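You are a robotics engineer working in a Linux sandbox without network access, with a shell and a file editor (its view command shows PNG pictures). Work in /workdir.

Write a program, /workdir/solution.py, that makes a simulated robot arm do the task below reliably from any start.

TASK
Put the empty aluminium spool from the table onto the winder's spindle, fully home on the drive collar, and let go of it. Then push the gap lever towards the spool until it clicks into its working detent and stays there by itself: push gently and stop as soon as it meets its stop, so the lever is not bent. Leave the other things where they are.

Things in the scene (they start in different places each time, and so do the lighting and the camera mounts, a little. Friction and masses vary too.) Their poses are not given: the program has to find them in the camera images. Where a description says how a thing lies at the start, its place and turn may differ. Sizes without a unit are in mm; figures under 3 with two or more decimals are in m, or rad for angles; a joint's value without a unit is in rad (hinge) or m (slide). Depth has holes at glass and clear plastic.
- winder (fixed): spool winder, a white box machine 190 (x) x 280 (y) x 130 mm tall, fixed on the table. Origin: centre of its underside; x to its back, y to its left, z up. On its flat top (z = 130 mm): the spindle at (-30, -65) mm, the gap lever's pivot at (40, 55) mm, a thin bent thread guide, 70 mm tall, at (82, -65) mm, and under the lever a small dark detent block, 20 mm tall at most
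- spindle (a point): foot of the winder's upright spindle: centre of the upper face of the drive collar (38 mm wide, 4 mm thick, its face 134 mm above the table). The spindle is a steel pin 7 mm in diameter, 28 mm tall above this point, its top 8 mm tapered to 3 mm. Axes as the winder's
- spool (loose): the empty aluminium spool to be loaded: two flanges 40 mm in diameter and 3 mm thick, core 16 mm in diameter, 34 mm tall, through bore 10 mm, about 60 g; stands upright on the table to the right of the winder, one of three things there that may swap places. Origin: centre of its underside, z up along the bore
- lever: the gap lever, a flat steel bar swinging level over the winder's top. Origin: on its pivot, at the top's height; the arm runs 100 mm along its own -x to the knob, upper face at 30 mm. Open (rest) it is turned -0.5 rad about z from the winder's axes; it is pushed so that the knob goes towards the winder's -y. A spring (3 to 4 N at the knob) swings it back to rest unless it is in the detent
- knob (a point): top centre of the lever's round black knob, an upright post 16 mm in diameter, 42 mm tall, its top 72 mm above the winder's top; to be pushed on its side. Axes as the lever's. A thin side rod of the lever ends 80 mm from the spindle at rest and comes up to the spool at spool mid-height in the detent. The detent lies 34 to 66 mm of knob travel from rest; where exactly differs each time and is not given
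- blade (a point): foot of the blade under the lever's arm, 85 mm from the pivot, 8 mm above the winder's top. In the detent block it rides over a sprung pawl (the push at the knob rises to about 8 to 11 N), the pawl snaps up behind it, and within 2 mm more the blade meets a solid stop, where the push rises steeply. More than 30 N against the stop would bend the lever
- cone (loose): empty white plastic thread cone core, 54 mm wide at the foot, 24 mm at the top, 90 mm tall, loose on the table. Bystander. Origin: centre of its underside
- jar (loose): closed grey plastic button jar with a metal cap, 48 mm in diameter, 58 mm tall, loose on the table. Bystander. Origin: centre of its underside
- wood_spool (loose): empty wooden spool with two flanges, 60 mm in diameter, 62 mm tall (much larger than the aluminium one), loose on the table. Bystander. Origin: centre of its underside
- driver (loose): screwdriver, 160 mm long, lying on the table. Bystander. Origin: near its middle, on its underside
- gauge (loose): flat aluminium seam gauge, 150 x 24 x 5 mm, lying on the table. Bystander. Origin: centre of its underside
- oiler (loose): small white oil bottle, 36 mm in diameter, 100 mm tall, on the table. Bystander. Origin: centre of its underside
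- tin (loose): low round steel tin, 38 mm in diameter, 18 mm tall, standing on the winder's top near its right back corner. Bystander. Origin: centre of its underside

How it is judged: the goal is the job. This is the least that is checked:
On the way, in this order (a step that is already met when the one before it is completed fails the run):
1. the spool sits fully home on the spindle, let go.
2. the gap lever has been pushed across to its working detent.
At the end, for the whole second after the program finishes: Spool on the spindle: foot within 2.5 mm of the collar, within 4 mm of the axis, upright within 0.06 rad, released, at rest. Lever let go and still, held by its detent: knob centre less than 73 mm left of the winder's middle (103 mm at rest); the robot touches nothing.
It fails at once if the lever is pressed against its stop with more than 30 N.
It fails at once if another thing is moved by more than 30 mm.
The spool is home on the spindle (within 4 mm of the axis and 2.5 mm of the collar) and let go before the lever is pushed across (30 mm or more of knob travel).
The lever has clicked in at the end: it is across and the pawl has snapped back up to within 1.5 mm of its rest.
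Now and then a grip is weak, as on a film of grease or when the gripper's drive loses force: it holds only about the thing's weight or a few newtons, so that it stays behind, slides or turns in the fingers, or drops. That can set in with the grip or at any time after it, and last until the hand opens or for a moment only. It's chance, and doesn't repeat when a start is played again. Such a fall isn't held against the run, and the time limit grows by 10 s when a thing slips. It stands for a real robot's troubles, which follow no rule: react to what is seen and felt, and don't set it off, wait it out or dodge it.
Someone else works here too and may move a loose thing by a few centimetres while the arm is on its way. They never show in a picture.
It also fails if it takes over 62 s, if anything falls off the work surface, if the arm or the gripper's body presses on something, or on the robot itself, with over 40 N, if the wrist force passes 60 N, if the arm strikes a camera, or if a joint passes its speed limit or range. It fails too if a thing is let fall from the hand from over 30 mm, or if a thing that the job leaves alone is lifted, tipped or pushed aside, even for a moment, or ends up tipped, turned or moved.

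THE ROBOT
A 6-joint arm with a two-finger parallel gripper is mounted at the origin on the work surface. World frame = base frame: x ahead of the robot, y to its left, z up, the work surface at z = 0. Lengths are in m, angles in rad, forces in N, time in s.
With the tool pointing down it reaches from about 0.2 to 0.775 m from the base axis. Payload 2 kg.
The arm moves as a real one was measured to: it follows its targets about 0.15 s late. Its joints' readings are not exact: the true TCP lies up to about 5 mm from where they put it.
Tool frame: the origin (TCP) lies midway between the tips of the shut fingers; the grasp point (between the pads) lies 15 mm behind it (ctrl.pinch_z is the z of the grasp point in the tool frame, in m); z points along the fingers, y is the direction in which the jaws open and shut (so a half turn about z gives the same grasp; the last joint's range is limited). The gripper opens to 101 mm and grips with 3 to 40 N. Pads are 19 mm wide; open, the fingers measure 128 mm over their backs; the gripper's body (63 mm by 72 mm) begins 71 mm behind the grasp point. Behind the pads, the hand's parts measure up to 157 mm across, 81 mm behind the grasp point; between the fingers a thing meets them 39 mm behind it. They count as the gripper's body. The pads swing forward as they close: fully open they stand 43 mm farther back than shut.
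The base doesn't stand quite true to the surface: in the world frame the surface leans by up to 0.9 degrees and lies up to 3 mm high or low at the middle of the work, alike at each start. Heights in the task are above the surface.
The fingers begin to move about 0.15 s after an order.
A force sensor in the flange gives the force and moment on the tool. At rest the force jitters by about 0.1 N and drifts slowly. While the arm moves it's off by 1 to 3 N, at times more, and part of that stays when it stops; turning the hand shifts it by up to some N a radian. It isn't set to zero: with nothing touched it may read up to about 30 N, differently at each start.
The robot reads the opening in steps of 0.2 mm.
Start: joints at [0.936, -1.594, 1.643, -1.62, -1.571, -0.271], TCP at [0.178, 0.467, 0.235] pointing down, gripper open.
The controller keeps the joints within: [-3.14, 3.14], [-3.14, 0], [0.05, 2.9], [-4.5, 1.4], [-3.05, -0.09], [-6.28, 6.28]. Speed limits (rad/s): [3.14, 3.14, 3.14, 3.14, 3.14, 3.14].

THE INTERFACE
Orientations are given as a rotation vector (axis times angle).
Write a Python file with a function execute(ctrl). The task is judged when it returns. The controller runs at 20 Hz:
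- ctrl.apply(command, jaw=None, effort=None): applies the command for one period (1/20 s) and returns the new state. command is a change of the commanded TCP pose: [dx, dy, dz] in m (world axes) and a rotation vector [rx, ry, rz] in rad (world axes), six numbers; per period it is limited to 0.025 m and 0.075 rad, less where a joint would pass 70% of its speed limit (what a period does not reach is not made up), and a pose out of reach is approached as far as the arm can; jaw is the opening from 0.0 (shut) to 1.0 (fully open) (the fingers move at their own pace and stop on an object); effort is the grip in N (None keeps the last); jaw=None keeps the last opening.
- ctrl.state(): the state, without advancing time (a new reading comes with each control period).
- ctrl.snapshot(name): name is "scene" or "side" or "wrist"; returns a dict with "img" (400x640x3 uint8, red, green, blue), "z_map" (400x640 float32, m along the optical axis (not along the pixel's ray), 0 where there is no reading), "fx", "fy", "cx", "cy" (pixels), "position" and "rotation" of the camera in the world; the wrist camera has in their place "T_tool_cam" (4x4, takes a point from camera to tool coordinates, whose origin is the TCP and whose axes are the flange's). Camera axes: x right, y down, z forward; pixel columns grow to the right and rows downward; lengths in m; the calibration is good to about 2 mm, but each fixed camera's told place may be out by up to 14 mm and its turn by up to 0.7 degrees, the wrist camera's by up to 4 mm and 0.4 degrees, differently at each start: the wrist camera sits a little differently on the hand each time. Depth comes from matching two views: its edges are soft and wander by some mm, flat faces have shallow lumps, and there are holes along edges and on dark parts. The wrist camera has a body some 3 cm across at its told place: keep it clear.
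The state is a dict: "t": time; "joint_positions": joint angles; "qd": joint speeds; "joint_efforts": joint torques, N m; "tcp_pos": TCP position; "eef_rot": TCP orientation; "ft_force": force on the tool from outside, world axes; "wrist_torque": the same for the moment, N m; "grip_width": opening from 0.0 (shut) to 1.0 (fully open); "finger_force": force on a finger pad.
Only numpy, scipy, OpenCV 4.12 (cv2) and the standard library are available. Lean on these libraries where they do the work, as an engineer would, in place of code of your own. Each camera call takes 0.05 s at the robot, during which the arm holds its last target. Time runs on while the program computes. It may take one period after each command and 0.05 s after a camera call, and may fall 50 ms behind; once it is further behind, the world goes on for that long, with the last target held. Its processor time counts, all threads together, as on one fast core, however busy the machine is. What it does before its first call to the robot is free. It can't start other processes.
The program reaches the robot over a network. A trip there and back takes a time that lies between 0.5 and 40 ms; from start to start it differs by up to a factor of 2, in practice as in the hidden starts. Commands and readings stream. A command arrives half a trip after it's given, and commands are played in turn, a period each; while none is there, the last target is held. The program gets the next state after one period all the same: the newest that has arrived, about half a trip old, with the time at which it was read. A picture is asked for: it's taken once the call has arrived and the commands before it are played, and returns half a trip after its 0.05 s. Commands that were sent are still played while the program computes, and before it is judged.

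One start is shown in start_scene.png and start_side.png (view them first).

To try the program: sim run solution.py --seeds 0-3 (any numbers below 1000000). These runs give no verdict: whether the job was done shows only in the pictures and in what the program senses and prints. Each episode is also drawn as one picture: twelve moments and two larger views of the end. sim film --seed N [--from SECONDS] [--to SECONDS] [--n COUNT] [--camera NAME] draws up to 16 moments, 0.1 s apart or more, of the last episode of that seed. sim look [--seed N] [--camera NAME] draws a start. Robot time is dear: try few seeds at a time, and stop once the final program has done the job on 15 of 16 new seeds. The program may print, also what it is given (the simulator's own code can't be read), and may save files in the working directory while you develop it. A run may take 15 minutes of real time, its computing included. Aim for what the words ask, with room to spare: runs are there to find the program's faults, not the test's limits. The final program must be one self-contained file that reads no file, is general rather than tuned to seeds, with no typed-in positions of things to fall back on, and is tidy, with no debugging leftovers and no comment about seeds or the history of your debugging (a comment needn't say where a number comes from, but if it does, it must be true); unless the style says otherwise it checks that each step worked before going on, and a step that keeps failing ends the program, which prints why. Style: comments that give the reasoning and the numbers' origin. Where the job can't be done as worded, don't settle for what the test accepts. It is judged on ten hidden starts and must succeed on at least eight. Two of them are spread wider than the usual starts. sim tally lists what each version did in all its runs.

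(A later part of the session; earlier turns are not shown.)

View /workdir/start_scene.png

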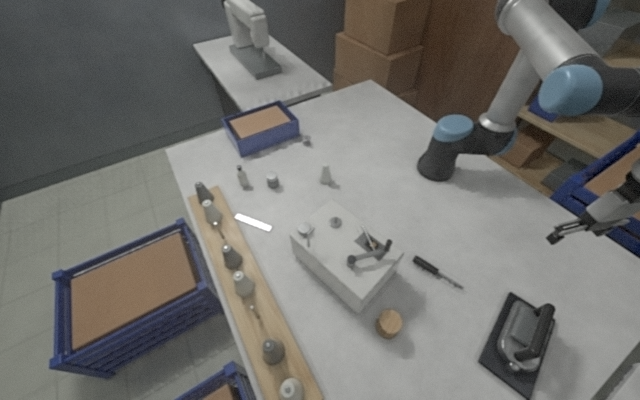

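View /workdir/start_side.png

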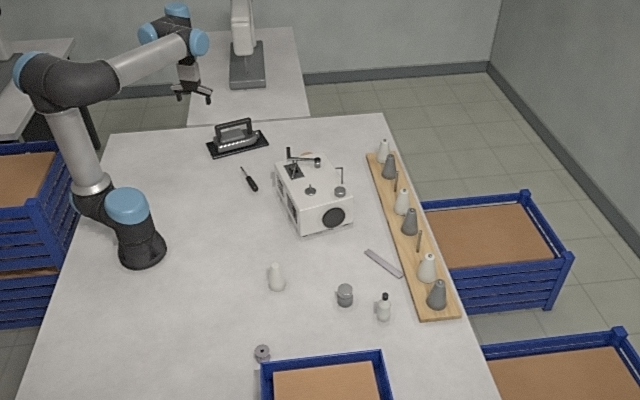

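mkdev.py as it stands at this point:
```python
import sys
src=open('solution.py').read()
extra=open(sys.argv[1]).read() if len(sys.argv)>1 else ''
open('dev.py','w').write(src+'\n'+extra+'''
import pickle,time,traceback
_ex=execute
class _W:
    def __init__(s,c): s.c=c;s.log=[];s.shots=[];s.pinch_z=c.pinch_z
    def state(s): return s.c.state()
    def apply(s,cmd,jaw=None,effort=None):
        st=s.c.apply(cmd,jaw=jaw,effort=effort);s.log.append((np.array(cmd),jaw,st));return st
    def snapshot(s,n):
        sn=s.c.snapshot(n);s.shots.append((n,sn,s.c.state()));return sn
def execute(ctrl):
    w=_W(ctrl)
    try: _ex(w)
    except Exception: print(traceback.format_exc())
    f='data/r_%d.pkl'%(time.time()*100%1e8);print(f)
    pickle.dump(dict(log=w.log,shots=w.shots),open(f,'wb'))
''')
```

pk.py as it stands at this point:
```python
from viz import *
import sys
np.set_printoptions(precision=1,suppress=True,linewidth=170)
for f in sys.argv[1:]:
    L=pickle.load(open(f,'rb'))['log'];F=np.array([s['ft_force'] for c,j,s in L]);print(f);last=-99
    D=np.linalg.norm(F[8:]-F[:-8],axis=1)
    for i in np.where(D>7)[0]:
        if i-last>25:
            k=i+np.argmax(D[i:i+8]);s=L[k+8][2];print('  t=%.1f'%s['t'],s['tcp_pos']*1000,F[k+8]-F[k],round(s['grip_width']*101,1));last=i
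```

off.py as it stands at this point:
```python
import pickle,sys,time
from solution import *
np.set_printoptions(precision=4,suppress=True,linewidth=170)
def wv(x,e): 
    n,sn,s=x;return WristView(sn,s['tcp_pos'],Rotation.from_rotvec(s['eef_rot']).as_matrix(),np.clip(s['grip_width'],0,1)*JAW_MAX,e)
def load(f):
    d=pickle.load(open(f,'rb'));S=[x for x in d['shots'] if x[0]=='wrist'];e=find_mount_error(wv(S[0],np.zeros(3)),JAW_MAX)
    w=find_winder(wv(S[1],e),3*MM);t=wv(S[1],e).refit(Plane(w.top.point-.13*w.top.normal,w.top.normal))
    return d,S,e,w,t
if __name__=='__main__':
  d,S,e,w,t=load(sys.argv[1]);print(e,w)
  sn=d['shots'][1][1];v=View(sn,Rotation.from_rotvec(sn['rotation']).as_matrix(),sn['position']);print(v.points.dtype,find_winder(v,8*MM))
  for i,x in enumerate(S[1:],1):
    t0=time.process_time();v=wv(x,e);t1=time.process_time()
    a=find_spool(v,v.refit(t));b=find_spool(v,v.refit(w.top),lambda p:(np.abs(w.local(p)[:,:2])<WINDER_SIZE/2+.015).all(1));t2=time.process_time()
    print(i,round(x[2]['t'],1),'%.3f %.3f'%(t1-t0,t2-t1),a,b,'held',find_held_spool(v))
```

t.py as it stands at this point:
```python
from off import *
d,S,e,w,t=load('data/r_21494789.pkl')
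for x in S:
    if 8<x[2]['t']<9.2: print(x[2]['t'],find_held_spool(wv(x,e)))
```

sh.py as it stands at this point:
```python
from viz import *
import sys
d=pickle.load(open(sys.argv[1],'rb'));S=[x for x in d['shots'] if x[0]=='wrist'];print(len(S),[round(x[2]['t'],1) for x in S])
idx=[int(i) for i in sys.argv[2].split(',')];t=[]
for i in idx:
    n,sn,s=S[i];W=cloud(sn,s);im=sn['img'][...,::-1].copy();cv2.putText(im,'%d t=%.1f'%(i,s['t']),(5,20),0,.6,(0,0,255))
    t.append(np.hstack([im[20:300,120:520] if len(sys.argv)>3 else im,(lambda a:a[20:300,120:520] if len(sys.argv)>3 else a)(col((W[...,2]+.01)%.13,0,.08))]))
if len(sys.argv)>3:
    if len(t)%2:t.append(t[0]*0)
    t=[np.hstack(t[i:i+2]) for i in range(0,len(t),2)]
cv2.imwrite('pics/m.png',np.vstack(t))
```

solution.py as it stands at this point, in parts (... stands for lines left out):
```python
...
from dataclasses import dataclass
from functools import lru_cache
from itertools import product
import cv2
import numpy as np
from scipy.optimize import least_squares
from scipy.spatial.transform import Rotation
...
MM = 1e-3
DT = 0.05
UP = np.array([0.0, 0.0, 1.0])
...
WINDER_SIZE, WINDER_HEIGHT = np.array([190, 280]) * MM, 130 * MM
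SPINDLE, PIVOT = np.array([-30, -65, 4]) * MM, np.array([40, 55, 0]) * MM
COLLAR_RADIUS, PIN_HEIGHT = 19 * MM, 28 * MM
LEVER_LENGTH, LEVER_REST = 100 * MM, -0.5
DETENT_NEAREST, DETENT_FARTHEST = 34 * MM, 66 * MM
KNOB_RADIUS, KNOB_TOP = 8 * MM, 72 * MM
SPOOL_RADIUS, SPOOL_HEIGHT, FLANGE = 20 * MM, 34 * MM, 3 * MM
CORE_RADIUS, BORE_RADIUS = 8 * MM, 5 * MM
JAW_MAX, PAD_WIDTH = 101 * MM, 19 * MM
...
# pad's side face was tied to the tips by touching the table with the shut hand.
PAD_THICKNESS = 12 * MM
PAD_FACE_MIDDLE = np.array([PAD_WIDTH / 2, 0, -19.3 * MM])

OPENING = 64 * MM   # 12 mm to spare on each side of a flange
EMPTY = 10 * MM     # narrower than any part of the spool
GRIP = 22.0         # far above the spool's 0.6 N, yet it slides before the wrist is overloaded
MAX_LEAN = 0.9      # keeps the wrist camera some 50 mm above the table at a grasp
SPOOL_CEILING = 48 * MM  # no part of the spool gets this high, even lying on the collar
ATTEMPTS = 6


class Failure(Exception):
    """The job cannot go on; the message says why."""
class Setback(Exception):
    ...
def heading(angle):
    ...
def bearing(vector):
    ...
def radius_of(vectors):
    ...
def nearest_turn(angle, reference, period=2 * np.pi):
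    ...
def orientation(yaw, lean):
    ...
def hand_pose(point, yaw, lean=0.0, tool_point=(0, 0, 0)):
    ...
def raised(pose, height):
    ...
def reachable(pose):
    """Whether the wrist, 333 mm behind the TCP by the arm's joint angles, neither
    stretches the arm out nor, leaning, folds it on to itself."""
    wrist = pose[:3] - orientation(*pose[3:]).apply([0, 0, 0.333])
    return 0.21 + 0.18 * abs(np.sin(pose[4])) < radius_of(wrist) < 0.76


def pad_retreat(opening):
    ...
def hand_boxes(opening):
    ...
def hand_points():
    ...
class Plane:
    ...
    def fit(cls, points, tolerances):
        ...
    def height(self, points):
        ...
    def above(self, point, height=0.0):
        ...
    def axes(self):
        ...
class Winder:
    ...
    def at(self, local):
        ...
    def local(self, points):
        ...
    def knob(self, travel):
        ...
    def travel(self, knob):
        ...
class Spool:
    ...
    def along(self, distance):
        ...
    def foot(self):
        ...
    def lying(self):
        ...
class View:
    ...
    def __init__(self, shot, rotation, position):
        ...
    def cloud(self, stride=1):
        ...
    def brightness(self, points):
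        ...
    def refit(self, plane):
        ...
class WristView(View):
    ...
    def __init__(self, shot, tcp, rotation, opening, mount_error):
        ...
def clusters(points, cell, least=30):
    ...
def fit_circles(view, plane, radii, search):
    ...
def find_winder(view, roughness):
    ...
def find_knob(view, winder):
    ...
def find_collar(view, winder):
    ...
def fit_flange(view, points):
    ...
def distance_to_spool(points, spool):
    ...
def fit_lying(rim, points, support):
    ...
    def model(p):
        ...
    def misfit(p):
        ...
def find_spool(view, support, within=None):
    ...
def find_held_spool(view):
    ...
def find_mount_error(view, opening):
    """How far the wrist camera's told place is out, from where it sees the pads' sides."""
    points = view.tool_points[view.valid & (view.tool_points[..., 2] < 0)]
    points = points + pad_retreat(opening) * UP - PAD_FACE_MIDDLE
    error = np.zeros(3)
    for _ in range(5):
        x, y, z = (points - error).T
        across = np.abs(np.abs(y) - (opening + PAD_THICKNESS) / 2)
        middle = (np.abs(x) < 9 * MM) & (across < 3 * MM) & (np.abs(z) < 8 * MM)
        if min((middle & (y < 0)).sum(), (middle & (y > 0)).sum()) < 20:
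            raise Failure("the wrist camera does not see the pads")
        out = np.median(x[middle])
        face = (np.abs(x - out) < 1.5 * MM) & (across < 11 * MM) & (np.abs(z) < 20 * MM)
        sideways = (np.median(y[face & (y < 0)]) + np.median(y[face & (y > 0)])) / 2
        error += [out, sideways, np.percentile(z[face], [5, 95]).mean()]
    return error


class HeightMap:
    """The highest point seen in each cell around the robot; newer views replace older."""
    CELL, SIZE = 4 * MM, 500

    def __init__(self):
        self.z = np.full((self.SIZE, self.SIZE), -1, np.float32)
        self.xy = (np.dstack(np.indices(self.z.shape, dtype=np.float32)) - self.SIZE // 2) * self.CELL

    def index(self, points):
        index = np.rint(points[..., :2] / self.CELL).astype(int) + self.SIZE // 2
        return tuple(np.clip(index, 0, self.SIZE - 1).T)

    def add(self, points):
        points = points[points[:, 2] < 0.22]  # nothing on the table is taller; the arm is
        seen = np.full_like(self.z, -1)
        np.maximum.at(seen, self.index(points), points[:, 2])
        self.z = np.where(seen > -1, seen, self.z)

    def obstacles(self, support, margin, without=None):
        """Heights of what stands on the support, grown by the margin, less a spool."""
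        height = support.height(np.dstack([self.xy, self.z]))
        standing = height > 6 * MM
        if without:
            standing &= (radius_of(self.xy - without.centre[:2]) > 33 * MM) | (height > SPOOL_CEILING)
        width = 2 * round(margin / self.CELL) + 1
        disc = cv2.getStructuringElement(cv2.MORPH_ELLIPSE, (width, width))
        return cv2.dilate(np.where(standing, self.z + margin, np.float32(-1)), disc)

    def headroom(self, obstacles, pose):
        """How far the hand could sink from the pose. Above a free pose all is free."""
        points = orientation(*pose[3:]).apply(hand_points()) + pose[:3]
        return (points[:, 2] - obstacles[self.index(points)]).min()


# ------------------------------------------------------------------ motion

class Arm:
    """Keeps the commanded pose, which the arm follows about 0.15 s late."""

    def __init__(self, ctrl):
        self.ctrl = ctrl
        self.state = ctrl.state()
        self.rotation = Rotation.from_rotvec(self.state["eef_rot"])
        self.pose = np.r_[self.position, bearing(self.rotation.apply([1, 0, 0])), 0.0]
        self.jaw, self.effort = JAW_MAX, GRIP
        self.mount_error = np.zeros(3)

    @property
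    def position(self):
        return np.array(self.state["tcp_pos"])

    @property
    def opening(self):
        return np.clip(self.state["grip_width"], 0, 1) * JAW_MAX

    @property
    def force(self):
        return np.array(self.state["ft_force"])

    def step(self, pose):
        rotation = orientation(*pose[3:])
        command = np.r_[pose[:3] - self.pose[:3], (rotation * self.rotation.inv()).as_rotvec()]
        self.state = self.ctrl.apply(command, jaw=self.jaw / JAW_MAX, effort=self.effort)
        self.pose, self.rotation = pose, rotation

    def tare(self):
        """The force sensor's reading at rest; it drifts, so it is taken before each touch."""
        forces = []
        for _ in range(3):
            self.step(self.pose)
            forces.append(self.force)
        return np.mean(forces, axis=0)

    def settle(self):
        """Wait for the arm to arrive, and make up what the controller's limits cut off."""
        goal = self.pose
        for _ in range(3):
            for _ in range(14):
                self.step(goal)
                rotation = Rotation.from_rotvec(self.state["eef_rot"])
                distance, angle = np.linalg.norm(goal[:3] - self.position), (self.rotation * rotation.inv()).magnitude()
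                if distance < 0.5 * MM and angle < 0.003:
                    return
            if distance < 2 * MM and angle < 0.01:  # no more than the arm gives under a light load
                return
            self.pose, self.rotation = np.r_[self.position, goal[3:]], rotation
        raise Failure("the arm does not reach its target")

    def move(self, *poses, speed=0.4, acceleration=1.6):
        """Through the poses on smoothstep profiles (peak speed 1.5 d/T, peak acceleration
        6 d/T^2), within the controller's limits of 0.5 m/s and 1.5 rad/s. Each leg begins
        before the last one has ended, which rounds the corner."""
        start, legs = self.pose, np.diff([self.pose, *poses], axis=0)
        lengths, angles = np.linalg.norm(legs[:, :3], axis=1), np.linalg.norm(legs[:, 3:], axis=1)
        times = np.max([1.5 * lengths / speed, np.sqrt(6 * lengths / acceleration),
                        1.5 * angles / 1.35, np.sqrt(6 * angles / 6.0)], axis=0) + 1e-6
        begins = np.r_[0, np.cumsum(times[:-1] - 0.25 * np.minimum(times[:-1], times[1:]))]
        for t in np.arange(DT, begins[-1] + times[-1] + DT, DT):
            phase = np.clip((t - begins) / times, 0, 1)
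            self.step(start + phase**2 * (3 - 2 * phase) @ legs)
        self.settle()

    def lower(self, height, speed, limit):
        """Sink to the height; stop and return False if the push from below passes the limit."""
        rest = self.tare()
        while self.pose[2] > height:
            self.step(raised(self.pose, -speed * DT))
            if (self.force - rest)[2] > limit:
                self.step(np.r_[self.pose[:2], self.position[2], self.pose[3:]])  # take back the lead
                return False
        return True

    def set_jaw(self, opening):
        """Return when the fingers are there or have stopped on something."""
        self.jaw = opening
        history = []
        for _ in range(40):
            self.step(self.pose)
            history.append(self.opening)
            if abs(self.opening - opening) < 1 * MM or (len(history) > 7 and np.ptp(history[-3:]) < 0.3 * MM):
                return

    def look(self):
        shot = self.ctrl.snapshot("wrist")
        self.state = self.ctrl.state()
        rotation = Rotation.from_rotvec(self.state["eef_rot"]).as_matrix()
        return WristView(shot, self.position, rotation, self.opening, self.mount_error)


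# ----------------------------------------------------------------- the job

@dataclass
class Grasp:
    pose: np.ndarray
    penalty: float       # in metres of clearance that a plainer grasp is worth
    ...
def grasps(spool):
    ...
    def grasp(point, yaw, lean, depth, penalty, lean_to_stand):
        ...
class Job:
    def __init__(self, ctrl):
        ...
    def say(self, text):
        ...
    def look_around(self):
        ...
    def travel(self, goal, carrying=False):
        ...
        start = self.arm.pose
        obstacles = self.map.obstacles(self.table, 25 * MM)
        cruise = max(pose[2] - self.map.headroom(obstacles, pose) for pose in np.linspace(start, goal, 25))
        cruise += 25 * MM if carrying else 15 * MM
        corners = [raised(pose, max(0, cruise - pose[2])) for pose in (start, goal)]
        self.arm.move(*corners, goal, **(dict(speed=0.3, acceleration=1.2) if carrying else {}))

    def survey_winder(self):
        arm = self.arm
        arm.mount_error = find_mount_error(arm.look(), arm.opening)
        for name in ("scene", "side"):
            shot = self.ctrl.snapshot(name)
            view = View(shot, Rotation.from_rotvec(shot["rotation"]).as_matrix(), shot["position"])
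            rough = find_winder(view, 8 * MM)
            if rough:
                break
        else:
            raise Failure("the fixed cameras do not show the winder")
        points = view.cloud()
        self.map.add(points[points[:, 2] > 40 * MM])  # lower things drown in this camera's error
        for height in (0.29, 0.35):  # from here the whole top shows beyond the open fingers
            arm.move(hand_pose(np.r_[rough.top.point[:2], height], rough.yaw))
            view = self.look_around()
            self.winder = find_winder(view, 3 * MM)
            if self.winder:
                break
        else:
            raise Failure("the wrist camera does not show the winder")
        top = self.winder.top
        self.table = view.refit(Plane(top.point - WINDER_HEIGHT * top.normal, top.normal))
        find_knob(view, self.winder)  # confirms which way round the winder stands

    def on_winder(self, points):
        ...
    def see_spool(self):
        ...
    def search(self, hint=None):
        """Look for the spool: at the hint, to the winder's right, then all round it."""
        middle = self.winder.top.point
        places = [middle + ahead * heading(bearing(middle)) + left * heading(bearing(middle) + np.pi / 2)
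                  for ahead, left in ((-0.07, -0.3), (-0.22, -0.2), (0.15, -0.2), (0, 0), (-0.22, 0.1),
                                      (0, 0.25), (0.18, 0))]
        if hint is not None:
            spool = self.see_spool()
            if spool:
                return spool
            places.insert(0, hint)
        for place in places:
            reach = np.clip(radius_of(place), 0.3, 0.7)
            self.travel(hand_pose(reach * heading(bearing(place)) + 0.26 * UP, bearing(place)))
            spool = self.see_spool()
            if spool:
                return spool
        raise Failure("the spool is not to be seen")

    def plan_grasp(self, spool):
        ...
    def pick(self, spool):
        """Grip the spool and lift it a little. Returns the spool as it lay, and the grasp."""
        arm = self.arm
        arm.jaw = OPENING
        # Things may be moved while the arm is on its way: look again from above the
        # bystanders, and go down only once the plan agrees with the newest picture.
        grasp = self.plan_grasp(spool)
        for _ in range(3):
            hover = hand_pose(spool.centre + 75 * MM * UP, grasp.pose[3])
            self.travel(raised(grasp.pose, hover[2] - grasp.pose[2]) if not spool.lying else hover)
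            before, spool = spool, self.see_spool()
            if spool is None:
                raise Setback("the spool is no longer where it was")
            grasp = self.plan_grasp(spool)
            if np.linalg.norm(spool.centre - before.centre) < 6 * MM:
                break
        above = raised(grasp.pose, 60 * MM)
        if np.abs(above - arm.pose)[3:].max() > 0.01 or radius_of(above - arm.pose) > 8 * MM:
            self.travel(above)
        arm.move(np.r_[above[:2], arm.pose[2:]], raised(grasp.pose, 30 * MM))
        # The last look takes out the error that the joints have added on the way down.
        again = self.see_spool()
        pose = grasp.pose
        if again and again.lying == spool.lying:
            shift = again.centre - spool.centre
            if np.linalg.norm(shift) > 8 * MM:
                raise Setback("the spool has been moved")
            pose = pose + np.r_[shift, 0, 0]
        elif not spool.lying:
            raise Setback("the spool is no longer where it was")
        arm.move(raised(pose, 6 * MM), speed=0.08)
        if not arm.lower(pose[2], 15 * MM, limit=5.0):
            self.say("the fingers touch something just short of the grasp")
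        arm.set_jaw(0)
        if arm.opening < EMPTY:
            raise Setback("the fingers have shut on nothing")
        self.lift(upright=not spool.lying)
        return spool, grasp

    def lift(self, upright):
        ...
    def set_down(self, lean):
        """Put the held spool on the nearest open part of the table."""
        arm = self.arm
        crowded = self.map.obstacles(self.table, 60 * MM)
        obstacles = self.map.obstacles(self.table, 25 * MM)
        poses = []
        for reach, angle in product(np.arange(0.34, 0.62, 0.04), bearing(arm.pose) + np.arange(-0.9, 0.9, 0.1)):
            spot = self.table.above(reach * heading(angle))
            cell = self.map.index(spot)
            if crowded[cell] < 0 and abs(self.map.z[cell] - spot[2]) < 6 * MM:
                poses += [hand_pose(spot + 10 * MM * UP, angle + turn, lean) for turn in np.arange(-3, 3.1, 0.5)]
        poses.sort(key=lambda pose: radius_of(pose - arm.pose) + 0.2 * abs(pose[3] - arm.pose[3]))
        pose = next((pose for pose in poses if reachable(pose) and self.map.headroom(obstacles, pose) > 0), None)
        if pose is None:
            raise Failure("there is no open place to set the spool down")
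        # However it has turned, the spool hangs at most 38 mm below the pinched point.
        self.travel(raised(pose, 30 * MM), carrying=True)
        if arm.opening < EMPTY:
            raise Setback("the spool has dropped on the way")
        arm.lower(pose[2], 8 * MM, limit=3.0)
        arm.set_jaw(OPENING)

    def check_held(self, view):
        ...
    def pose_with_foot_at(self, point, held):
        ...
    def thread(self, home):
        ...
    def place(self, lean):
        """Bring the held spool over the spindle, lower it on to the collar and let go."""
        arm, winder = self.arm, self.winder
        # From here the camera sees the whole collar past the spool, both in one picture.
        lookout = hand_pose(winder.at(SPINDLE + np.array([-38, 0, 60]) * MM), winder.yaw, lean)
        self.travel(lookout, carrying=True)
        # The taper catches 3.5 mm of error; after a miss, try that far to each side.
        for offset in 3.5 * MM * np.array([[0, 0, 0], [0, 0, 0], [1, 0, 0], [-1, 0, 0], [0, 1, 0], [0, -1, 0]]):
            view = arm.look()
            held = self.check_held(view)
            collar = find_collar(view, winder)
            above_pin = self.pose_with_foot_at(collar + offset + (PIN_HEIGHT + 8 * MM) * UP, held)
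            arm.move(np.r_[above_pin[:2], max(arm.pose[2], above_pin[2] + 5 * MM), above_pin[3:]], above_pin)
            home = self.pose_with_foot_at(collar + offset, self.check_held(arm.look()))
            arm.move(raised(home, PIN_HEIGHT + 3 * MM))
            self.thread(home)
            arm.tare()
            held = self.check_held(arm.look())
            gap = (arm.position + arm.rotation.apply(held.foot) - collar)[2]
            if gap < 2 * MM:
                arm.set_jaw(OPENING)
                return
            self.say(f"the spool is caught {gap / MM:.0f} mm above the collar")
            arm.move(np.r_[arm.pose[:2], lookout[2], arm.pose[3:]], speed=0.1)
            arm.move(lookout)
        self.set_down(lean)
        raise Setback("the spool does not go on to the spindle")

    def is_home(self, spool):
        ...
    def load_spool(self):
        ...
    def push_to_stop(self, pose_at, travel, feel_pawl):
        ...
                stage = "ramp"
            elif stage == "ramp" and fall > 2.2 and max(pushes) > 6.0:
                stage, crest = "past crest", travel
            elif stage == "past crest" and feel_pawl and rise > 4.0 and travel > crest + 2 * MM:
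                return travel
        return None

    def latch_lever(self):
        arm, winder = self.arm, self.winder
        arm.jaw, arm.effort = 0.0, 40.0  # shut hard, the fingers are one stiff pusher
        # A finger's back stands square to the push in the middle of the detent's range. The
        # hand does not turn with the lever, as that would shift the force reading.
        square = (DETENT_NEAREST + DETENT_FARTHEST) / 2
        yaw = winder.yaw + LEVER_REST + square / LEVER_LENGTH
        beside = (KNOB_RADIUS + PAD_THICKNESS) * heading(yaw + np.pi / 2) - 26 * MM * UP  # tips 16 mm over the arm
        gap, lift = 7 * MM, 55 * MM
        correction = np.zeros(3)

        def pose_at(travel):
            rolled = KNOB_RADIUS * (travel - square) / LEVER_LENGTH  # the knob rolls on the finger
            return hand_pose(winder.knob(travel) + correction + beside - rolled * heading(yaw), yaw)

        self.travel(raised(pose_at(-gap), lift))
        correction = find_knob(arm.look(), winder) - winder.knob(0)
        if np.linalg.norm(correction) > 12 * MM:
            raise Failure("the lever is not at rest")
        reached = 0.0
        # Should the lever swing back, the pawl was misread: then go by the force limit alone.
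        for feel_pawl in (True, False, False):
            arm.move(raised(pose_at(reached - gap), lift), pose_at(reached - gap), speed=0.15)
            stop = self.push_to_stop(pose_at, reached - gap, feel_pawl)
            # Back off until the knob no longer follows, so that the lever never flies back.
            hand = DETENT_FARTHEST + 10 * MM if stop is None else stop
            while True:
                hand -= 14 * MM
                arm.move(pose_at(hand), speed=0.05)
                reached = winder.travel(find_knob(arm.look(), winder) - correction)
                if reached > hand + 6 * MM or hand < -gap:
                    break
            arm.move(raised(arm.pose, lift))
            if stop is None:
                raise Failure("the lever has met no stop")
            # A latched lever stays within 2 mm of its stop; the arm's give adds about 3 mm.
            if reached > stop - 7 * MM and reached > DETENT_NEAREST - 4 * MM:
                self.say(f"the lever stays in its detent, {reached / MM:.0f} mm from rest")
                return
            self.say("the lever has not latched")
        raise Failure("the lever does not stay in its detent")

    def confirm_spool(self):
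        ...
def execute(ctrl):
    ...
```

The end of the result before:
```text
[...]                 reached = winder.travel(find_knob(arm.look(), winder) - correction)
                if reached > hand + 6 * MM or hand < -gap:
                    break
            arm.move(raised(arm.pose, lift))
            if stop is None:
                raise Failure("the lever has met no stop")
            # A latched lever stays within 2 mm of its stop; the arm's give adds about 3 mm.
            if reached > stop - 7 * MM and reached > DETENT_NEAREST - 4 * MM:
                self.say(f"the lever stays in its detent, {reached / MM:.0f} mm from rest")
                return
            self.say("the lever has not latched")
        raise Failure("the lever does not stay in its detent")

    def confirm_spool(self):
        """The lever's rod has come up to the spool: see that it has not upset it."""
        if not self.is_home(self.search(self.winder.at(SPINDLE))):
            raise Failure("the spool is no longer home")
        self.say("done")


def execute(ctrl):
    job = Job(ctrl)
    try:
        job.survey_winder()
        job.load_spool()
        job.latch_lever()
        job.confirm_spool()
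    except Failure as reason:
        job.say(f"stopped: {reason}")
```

```bash
cd /workdir; cat > x4.py <<'E'
_fc=find_collar;_n=[0]
def find_collar(v,w):
    _n[0]+=1
    return _fc(v,w)+[np.array([0,.006,0]),np.array([.001,.0028,0])][min(_n[0],2)-1]
_ps=Job.push_to_stop
def ps(self,pose_at,travel,feel):
    if not feel: return _ps(self,pose_at,travel,feel)
    while travel<.033:
        travel+=.0005;self.arm.step(pose_at(travel))
    return travel
Job.push_to_stop=ps
E
cat > x5.py <<'E'
_pl=Job.place
def place(self,lean):
    Job.place=_pl
    self.set_down(-1.1)
    raise Setback('--- laid down')
Job.place=place
_g=grasps;_side=[True]
def grasps(s):
    return [g for g in _g(s) if not (s.lying and _side[0]) or g.penalty==25*MM]
_l=Job.lift
def lift(self,upright):
    _l(self,upright)
    if not upright:_side[0]=False;self.say('opening %.1f'%(self.arm.opening*1e3))
Job.lift=lift
Job.latch_lever=lambda s:None
E
python3 mkdev.py x4.py; sim run dev.py --seeds 10 | tee out.txt; python3 pk.py $(grep -o 'data/r_.*pkl' out.txt); python3 mkdev.py x5.py; sim run dev.py --seeds 11
```

```text
seed 10: ran (30.65 s, 0.1 s of it while the program computed)
  peaks (forces smoothed over 0.04 s; joint_speed as a share of its limit): {'wrist_N': 19.55, 'joint_speed': 0.26}
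  printed:
     14.5 s  the spool is caught 27 mm above the collar
     22.2 s  the spool is home on the spindle
     29.3 s  stopped: the lever's knob is not to be seen
    data/r_21516712.pkl
seed 10 drawn, picture: /workdir/pics/film_32_10.png
1 run
data/r_21516712.pkl
  t=14.1 [551.7  28.6 169.3] [-5.3  0.6 19.7] 38.5
  t=21.1 [552.4  23.8 142.3] [-4.5  1.3  9.9] 38.5
seed 11: ran (61.84 s, 1.03 s of it while the program computed)
  peaks (forces smoothed over 0.04 s; joint_speed as a share of its limit): {'wrist_N': 17.98, 'joint_speed': 0.67}
  printed:
     16.2 s  --- laid down
     25.0 s  opening 33.7
     25.0 s  the spool lies on its side: standing it up
     38.6 s  opening 39.1
     38.6 s  the spool lies on its side: standing it up
     60.2 s  the spool is home on the spindle
     60.4 s  done
    data/r_21523267.pkl
seed 11 drawn, picture: /workdir/pics/film_33_11.png
1 run
```

```bash
cd /workdir; python3 - <<'E'
s=open('solution.py').read()
def rep(a,b):
    global s
    assert s.count(a)==1,a
    s=s.replace(a,b)
a=s.index("            # Back off until the knob");b=s.index("            if stop is None:\n                raise")
s=s[:a]+'''            # Back off until the knob no longer presses on the finger: the lever never flies back.
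            hand = DETENT_FARTHEST + 10 * MM if stop is None else stop
            while hand > -gap:
                hand -= 12 * MM
                arm.move(pose_at(hand), speed=0.05)
                if arm.state["finger_force"] < 0.2:
                    break
            arm.move(raised(arm.pose, lift))
            reached = winder.travel(find_knob(arm.look(), winder) - correction)
'''+s[b:]
rep('''"""Whether the wrist, 333 mm behind the TCP by the arm's joint angles, neither
    stretches the arm out nor, leaning, folds it on to itself."""''','''"""Whether the wrist neither stretches the arm out nor, leaning, folds it on to itself.
    It lies 333 mm behind the TCP, going by a UR5e's lengths, which fit the start pose."""''')
rep("# keeps the wrist camera some 50 mm above the table at a grasp","# keeps the wrist camera's centre some 50 mm above the table")
rep('''    penalty: float       # in metres''','''    penalty: float        # in metres''')
rep('''"""Look for the spool: at the hint, to the winder's right, then all round it."""''','''"""Look for the spool to the winder's right, then all round it. With a hint of where
        it should be, look first from where the hand is, and then from above the hint."""''')
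rep('''"""Grip the spool and lift it a little. Returns the spool as it lay, and the grasp."""''','''"""Grip the spool and lift it a little. Returns the spool as last seen, and the grasp."""''')
rep('''    def survey_winder(self):
''','''    def survey_winder(self):
        """Calibrate the wrist camera, then measure the winder and the table with it."""
''')
rep('''    def latch_lever(self):
''','''    def latch_lever(self):
        """Push the lever to its stop with the shut fingers, and see that it stays there."""
''')
rep("        # However it has turned, the spool hangs at most 38 mm below the pinched point.\n","        # However it has turned, the spool hangs at most 38 mm below the pinch: feel from 40 mm.\n")
rep("            self.thread(home)\n            arm.tare()\n","            self.thread(home)\n            arm.wait()\n")
rep('''    def tare(self):
        """The force sensor's reading at rest; it drifts, so it is taken before each touch."""
''','''    def wait(self):
        """Hold still for as long as the arm lags. Returns the mean force, which serves as
        the zero for the next touch, since the sensor drifts."""
''')
s=s.replace(".tare()",".wait()")
open('solution.py','w').write(s)
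E
sed -i '1,4d' x4.py; python3 mkdev.py x4.py; sim run dev.py --seeds 10
```

```text
seed 10: ran (40.41 s, 0.18 s of it while the program computed)
  peaks (forces smoothed over 0.04 s; joint_speed as a share of its limit): {'wrist_N': 17.21, 'joint_speed': 0.26}
  printed:
     18.0 s  the spool is home on the spindle
     27.6 s  the lever has not latched
     39.0 s  the lever stays in its detent, 58 mm from rest
     39.0 s  done
    data/r_21529314.pkl
seed 10 drawn, picture: /workdir/pics/film_34_10.png
1 run
```

```bash
cd /workdir; grep -n "DBG\|dbg" solution.py; sim run solution.py --seeds 100-107 | tee f1.txt
```

```text
seed 100: ran (31.08 s, 0.34 s of it while the program computed)
  peaks (forces smoothed over 0.04 s; joint_speed as a share of its limit): {'wrist_N': 12.28, 'joint_speed': 0.25}
  printed:
     17.9 s  the spool is home on the spindle
     29.6 s  the lever stays in its detent, 45 mm from rest
     29.6 s  done
seed 101: ran (31.63 s, 0.33 s of it while the program computed)
  peaks (forces smoothed over 0.04 s; joint_speed as a share of its limit): {'wrist_N': 10.7, 'joint_speed': 0.25}
  printed:
     19.4 s  the spool is home on the spindle
     30.1 s  the lever stays in its detent, 36 mm from rest
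     30.2 s  done
seed 102: ran (33.0 s, 0.35 s of it while the program computed)
  peaks (forces smoothed over 0.04 s; joint_speed as a share of its limit): {'wrist_N': 10.42, 'joint_speed': 0.35}; upsets: ['spool was moved 26 mm at 4.7 s']
  printed:
     19.6 s  the spool is home on the spindle
     31.5 s  the lever stays in its detent, 48 mm from rest
     31.6 s  done
seed 103: ran (31.97 s, 0.33 s of it while the program computed)
  peaks (forces smoothed over 0.04 s; joint_speed as a share of its limit): {'wrist_N': 12.31, 'joint_speed': 0.4}; upsets: ['spool was moved 18 mm at 4.5 s']
  printed:
     18.0 s  the spool is home on the spindle
     30.5 s  the lever stays in its detent, 59 mm from rest
     30.6 s  done
seed 104: ran (41.25 s, 0.49 s of it while the program computed)
  peaks (forces smoothed over 0.04 s; joint_speed as a share of its limit): {'wrist_N': 12.28, 'joint_speed': 0.25}
  printed:
      8.9 s  the grip does not hold the spool firmly
     14.3 s  the grip does not hold the spool firmly
     28.6 s  the spool is home on the spindle
     39.8 s  the lever stays in its detent, 40 mm from rest
     39.8 s  done
seed 105: ran (33.56 s, 0.27 s of it while the program computed)
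  peaks (forces smoothed over 0.04 s; joint_speed as a share of its limit): {'wrist_N': 10.88, 'joint_speed': 0.25}; upsets: ['spool was moved 29 mm at 4.8 s']
  printed:
     19.8 s  the spool is home on the spindle
     32.2 s  the lever stays in its detent, 55 mm from rest
     32.2 s  done
seed 106: ran (32.47 s, 0.28 s of it while the program computed)
  peaks (forces smoothed over 0.04 s; joint_speed as a share of its limit): {'wrist_N': 12.02, 'joint_speed': 0.45}
  printed:
     18.5 s  the spool is home on the spindle
     31.0 s  the lever stays in its detent, 58 mm from rest
     31.1 s  done
seed 107: ran (31.84 s, 0.2 s of it while the program computed)
  peaks (forces smoothed over 0.04 s; joint_speed as a share of its limit): {'wrist_N': 11.43, 'joint_speed': 0.26}
  printed:
     17.7 s  the spool is home on the spindle
     30.4 s  the lever stays in its detent, 59 mm from rest
     30.5 s  done
seed 100 drawn, picture: /workdir/pics/film_42_100.png
seed 101 drawn, picture: /workdir/pics/film_42_101.png
seed 102 drawn, picture: /workdir/pics/film_42_102.png
seed 103 drawn, picture: /workdir/pics/film_42_103.png
seed 104 drawn, picture: /workdir/pics/film_42_104.png
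seed 105 drawn, picture: /workdir/pics/film_42_105.png
seed 106 drawn, picture: /workdir/pics/film_42_106.png
seed 107 drawn, picture: /workdir/pics/film_42_107.png
8 run
```

```bash
cd /workdir; sim run solution.py --seeds 108-115 | tee f2.txt | grep -v drawn; python3 -c "
import cv2,numpy as np,glob
t=[]
for s in range(100,116):
    im=cv2.imread(glob.glob(f'pics/film_*_{s}.png')[0])[675:975,150:600].copy();cv2.putText(im,str(s),(5,25),0,.8,(0,0,255),2);t.append(im)
cv2.imwrite('pics/m.png',np.vstack([np.hstack(t[i:i+4]) for i in range(0,16,4)]))
t=[]
for s in range(100,116):
    im=cv2.imread(glob.glob(f'pics/film_*_{s}.png')[0]);t.append(np.hstack([im[30:200,40:260],im[480:650,940:1160]]))
cv2.imwrite('pics/n.png',np.vstack([np.hstack(t[i:i+4]) for i in range(0,16,4)]))"; sim tally solution.py
```

View /workdir/pics/m.png

View /workdir/pics/n.png

```text
seed 108: ran (34.14 s, 0.36 s of it while the program computed)
  peaks (forces smoothed over 0.04 s; joint_speed as a share of its limit): {'wrist_N': 11.08, 'joint_speed': 0.59}; upsets: ['spool was moved 27 mm at 4.9 s']
  printed:
     19.9 s  the spool is home on the spindle
     32.6 s  the lever stays in its detent, 60 mm from rest
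     32.7 s  done
seed 109: ran (32.34 s, 0.33 s of it while the program computed)
  peaks (forces smoothed over 0.04 s; joint_speed as a share of its limit): {'wrist_N': 11.58, 'joint_speed': 0.52}
  printed:
     18.3 s  the spool is home on the spindle
     30.8 s  the lever stays in its detent, 56 mm from rest
     30.9 s  done
seed 110: ran (30.22 s, 0.32 s of it while the program computed)
  peaks (forces smoothed over 0.04 s; joint_speed as a share of its limit): {'wrist_N': 9.4, 'joint_speed': 0.25}
  printed:
     18.0 s  the spool is home on the spindle
     28.7 s  the lever stays in its detent, 37 mm from rest
     28.8 s  done
seed 111: ran (31.57 s, 0.22 s of it while the program computed)
  peaks (forces smoothed over 0.04 s; joint_speed as a share of its limit): {'wrist_N': 12.38, 'joint_speed': 0.29}
  printed:
     17.5 s  the spool is home on the spindle
     30.2 s  the lever stays in its detent, 58 mm from rest
     30.3 s  done
seed 112: ran (30.68 s, 0.38 s of it while the program computed)
  peaks (forces smoothed over 0.04 s; joint_speed as a share of its limit): {'wrist_N': 15.47, 'joint_speed': 0.26}
  printed:
     17.4 s  the spool is home on the spindle
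     29.2 s  the lever stays in its detent, 47 mm from rest
     29.3 s  done
seed 113: ran (29.9 s, 0.2 s of it while the program computed)
  peaks (forces smoothed over 0.04 s; joint_speed as a share of its limit): {'wrist_N': 10.51, 'joint_speed': 0.31}
  printed:
     17.0 s  the spool is home on the spindle
     28.4 s  the lever stays in its detent, 45 mm from rest
     28.5 s  done
seed 114: ran (37.78 s, 0.4 s of it while the program computed)
  peaks (forces smoothed over 0.04 s; joint_speed as a share of its limit): {'wrist_N': 12.5, 'joint_speed': 0.4}
  printed:
     11.2 s  the grip does not hold the spool firmly
     24.9 s  the spool is home on the spindle
     36.3 s  the lever stays in its detent, 43 mm from rest
     36.4 s  done
seed 115: ran (31.96 s, 0.1 s of it while the program computed)
  peaks (forces smoothed over 0.04 s; joint_speed as a share of its limit): {'wrist_N': 12.26, 'joint_speed': 0.25}
  printed:
     18.0 s  the spool is home on the spindle
     30.6 s  the lever stays in its detent, 58 mm from rest
     30.6 s  done
8 run
versions 1-5: 10 runs
version 6, dev.py: 4 runs, on seeds 6-9; peak wrist force 26 N, highest fall 0 mm, largest shift of a thing to be left alone 0 mm
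version 7, dev.py: 1 runs, on seeds 7; peak wrist force 38 N, highest fall 0 mm, largest shift of a thing to be left alone 0 mm
version 8, dev.py: 1 runs, on seeds 7; peak wrist force 9 N, highest fall 0 mm, largest shift of a thing to be left alone 0 mm
version 9, dev.py: 1 runs, on seeds 7; peak wrist force 27 N, highest fall 0 mm, largest shift of a thing to be left alone 0 mm
version 10, dev.py: 6 runs, on seeds 8,10-14; peak wrist force 14 N, highest fall 0 mm, largest shift of a thing to be left alone 0 mm
version 11, dev.py: 1 runs, on seeds 10; peak wrist force 12 N, highest fall 158 mm, largest shift of a thing to be left alone 0 mm
version 12, dev.py: 5 runs, on seeds 15-19; peak wrist force 27 N, highest fall 140 mm, largest shift of a thing to be left alone 11 mm
version 13, dev.py: 2 runs, on seeds 19-20; peak wrist force 11 N, highest fall 107 mm, largest shift of a thing to be left alone 0 mm
version 14, dev.py: 1 runs, on seeds 10; peak wrist force 20 N, highest fall 0 mm, largest shift of a thing to be left alone 0 mm
version 15, dev.py: 1 runs, on seeds 11; peak wrist force 18 N, highest fall 1 mm, largest shift of a thing to be left alone 0 mm
version 16, dev.py: 1 runs, on seeds 10; peak wrist force 17 N, highest fall 0 mm, largest shift of a thing to be left alone 0 mm
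version 17, solution.py as it stands: 16 runs, on seeds 100-115; peak wrist force 16 N, highest fall 0 mm, largest shift of a thing to be left alone 0 mm
```

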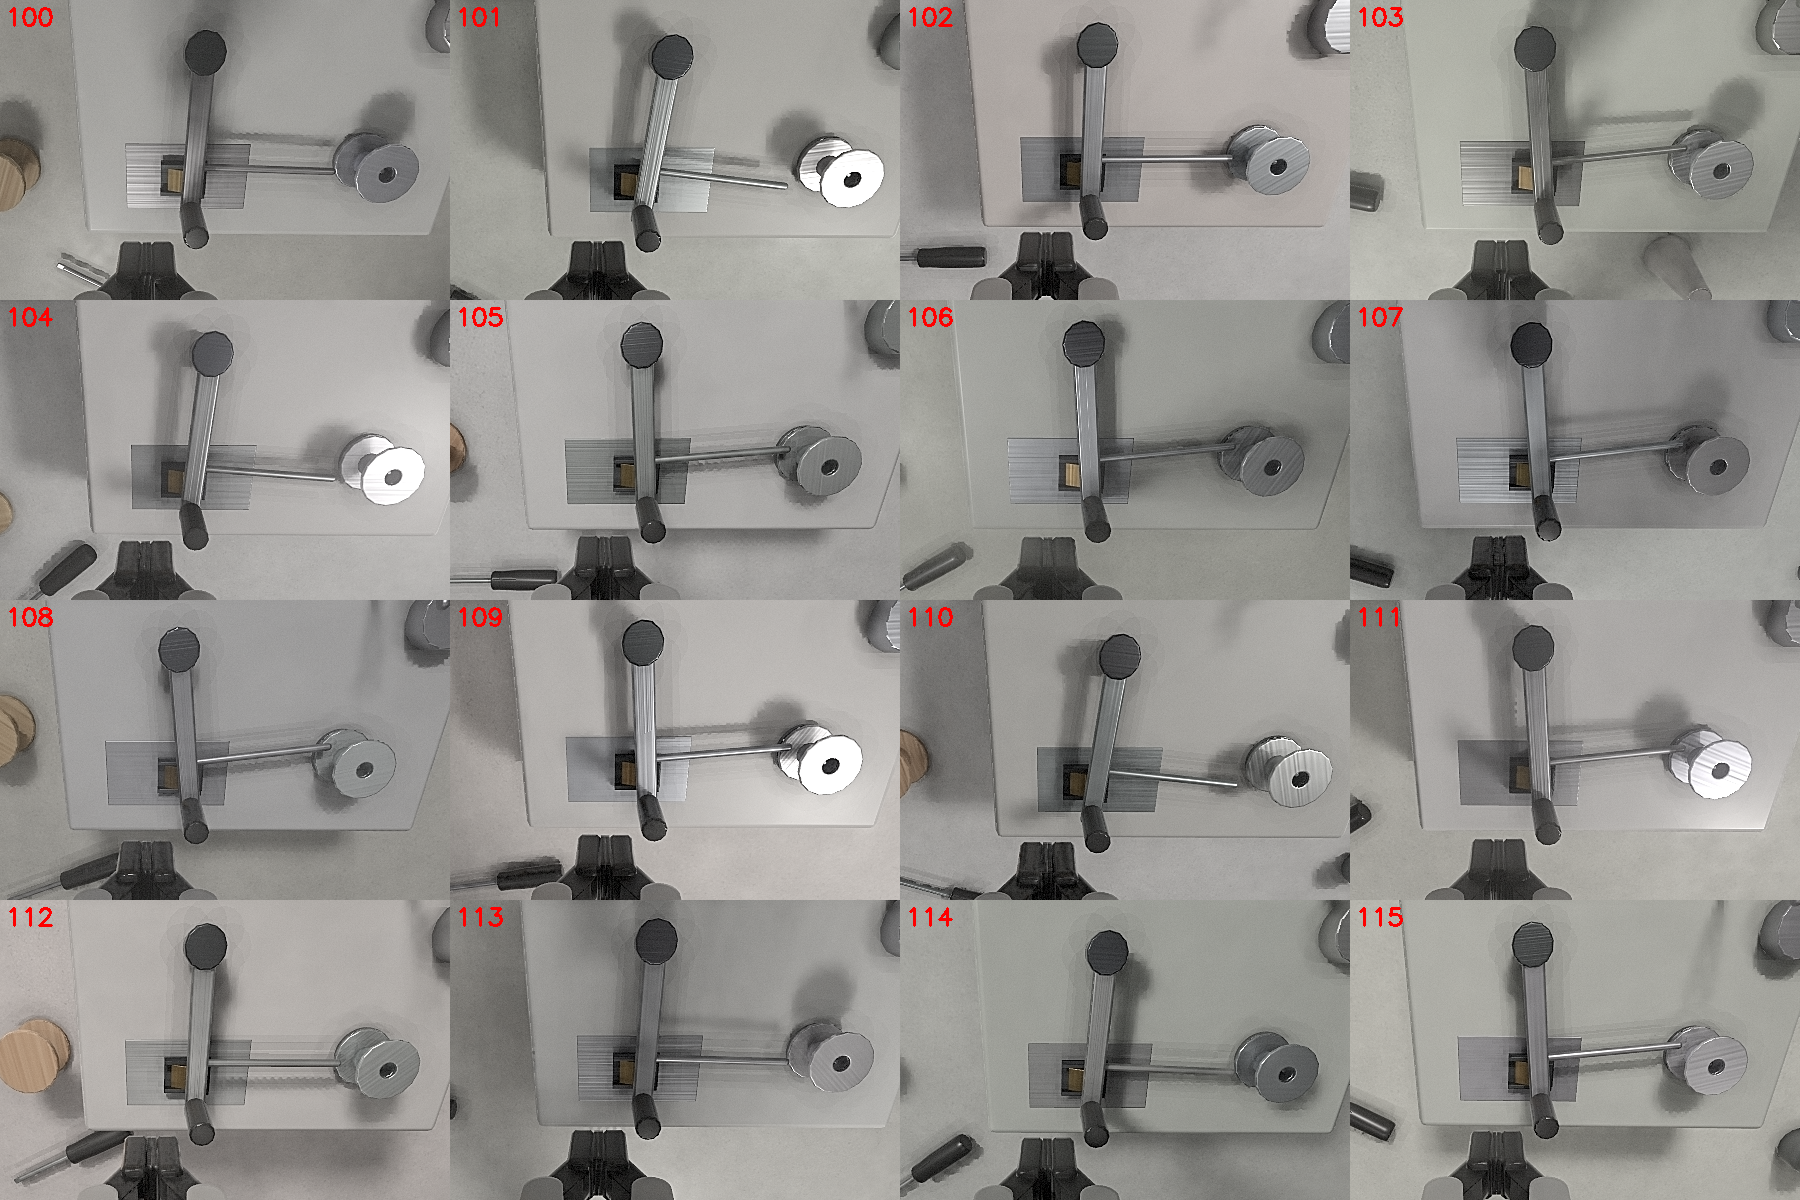

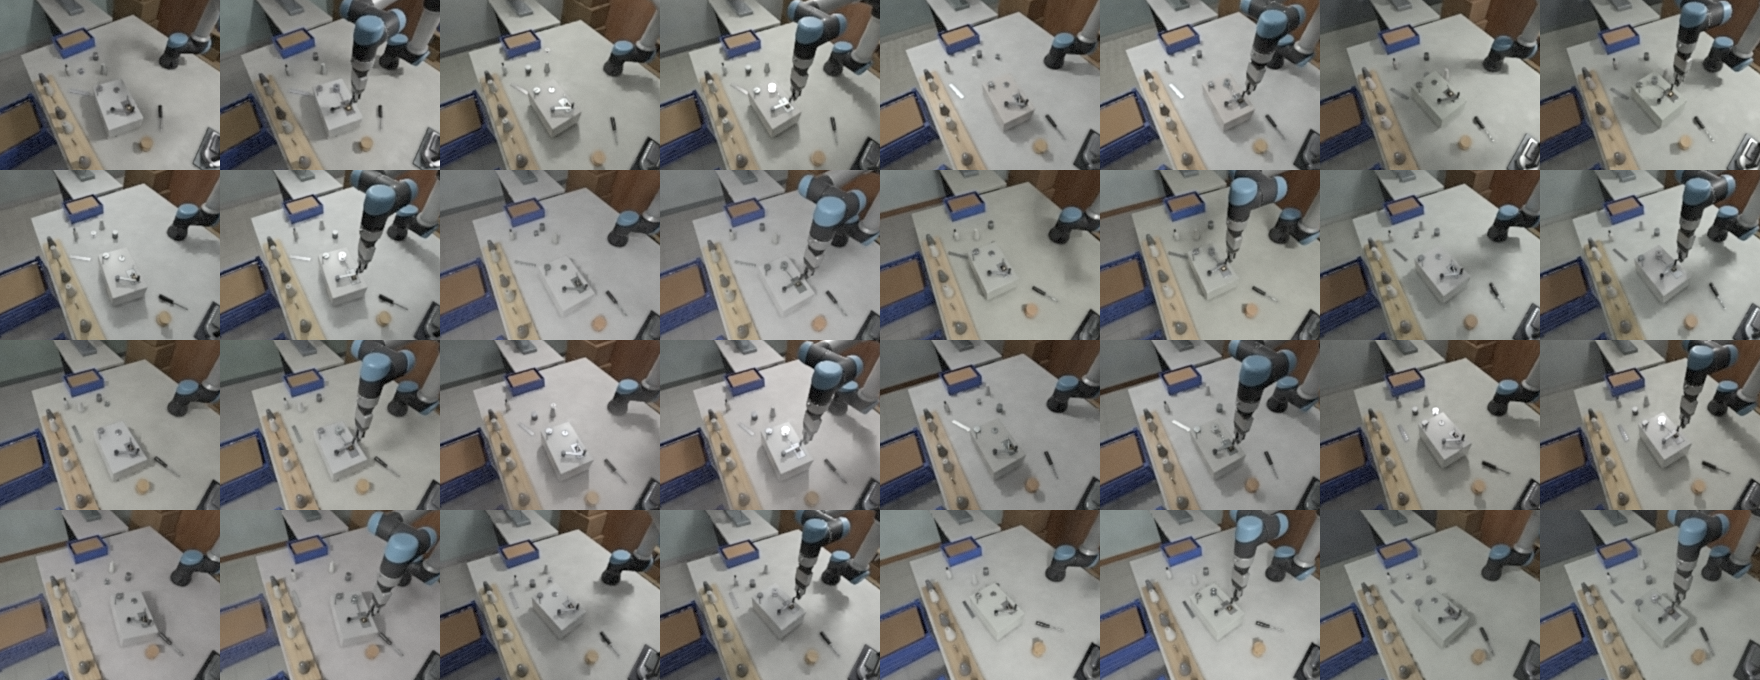

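```bash
cd /workdir; cat > t.py <<'E'
from off import *
rows=[]
for f in ('21493175','21494461','21494789','21497962','21493247'):
    d,S,e,w,t=load(f'data/r_{f}.pkl');X,Y=np.meshgrid(np.arange(.45,-.55,-.002),np.arange(.75,.25,-.002));G=t.above(np.zeros(3))+np.dstack([Y,X,0*X]);G[...,2]-=t.height(G)-.008
    print(f)
    for x in S[1:]:
        v=wv(x,e);P=v.cloud();h=t.height(P);out=[]
        Q=P[(h>13*MM)&(h<35*MM)&(P[:,1]>.05)&(P[:,0]<.55)&(P[:,0]>.15)&(P[:,1]<.45)]
        for g in clusters(Q,.004,100):
            if t.height(g).max()<.029 and np.ptp(g[:,:2],axis=0).max()>.055: out.append((np.median(g[:,:2],0)*1000).round())
        if out:print('  ',round(x[2]['t'],1),out)
E
python3 t.py; python3 sh.py data/r_21493175.pkl 1,9,10,11,12,13 c
```

View /workdir/pics/m.png

```text
21493175
   2.5 [array([363., 269.], dtype=float32)]
   4.2 [array([365., 259.], dtype=float32)]
   12.0 [array([363., 269.], dtype=float32)]
   23.1 [array([362., 272.], dtype=float32)]
   24.0 [array([362., 284.], dtype=float32)]
   27.9 [array([363., 277.], dtype=float32)]
21494461
   2.5 [array([338., 293.], dtype=float32)]
   13.5 [array([340., 294.], dtype=float32)]
   15.1 [array([355., 335.], dtype=float32)]
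   38.2 [array([351., 317.], dtype=float32)]
   39.1 [array([351., 314.], dtype=float32)]
   42.9 [array([348., 306.], dtype=float32)]
21494789
   18.1 [array([380., 324.], dtype=float32)]
   19.6 [array([381., 325.], dtype=float32)]
   23.8 [array([381., 321.], dtype=float32)]
   40.4 [array([382., 324.], dtype=float32)]
   41.4 [array([383., 322.], dtype=float32)]
   45.2 [array([386., 321.], dtype=float32)]
   46.5 [array([382., 323.], dtype=float32)]
   48.1 [array([374., 343.], dtype=float32)]
   57.6 [array([384., 328.], dtype=float32)]
21497962
   2.3 [array([395., 263.], dtype=float32)]
   12.4 [array([395., 260.], dtype=float32)]
   13.9 [array([395., 264.], dtype=float32)]
   15.9 [array([393., 255.], dtype=float32)]
   26.1 [array([387., 228.], dtype=float32)]
   33.6 [array([395., 260.], dtype=float32)]
   34.4 [array([396., 291.], dtype=float32)]
   39.6 [array([397., 293.], dtype=float32)]
21493247
   13.7 [array([340., 337.], dtype=float32)]
   15.2 [array([339., 336.], dtype=float32)]
   16.2 [array([338., 334.], dtype=float32)]
   21.1 [array([340., 337.], dtype=float32)]
   22.0 [array([340., 335.], dtype=float32)]
   25.7 [array([341., 337.], dtype=float32)]
   27.0 [array([341., 338.], dtype=float32)]
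   28.6 [array([357., 369.], dtype=float32)]
   39.1 [array([344., 342.], dtype=float32)]
21 [0.1, 2.5, 4.2, 5.5, 6.3, 7.2, 9.2, 9.8, 12.0, 13.6, 14.7, 16.8, 18.4, 20.4, 21.0, 23.1, 24.0, 27.9, 29.2, 30.8, 40.1]
```

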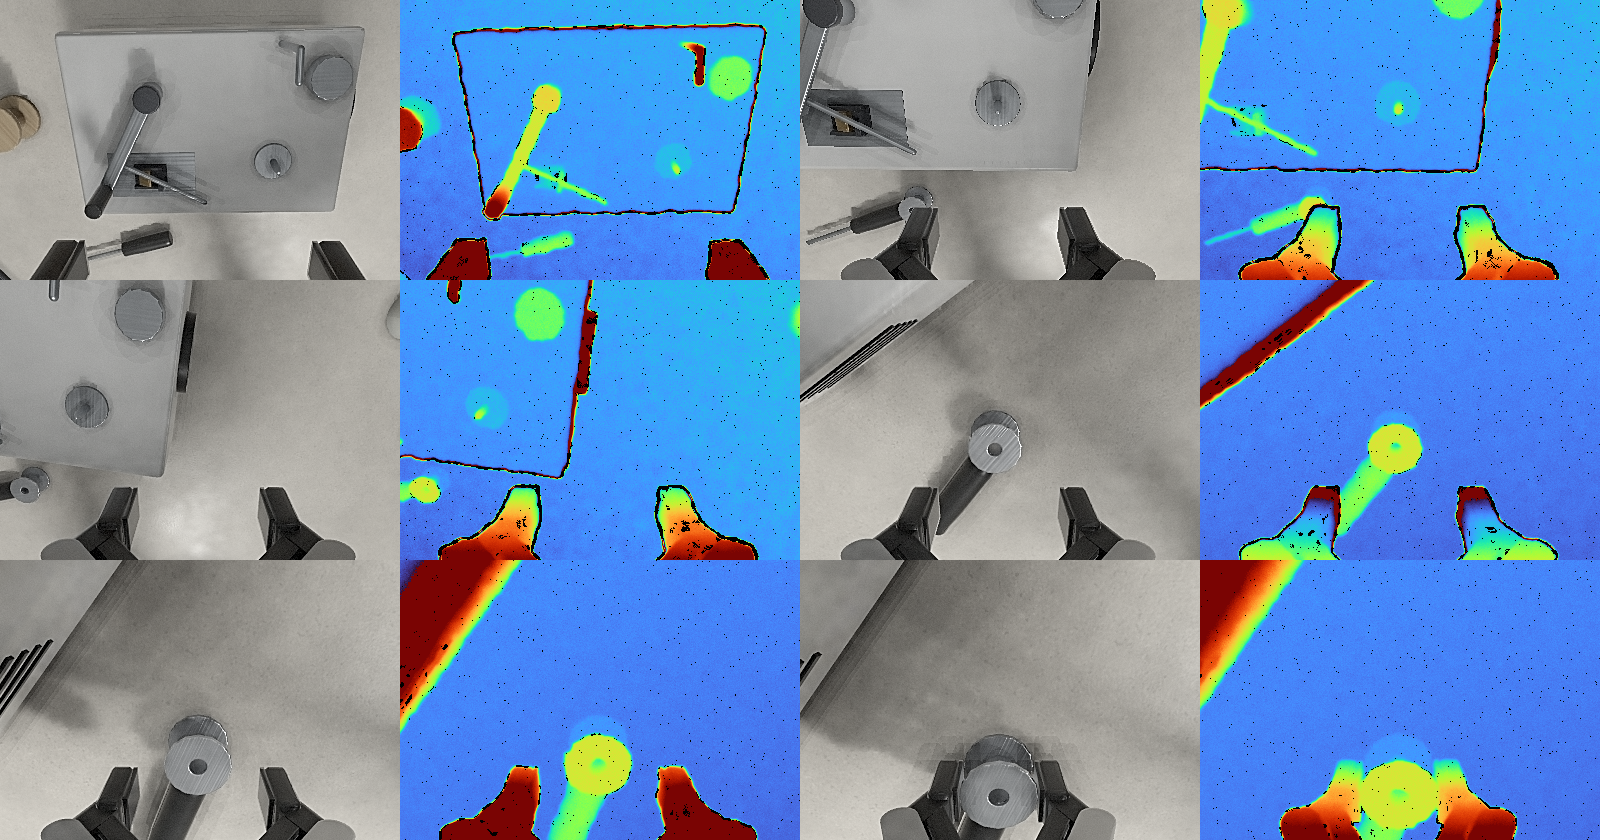

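```bash
cd /workdir; rm -rf data __pycache__ a1.py a2.py dev.py fp.py lev.py lg.py mkdev.py off.py pk.py probe?.py sh.py sol_dbg.py t.py viz.py x?.py *.txt; ls; sim tally solution.py | tail -1
```

```text
pics
solution.py
start_scene.png
start_side.png
version 17, solution.py as it stands: 16 runs, on seeds 100-115; peak wrist force 16 N, highest fall 0 mm, largest shift of a thing to be left alone 0 mm
```

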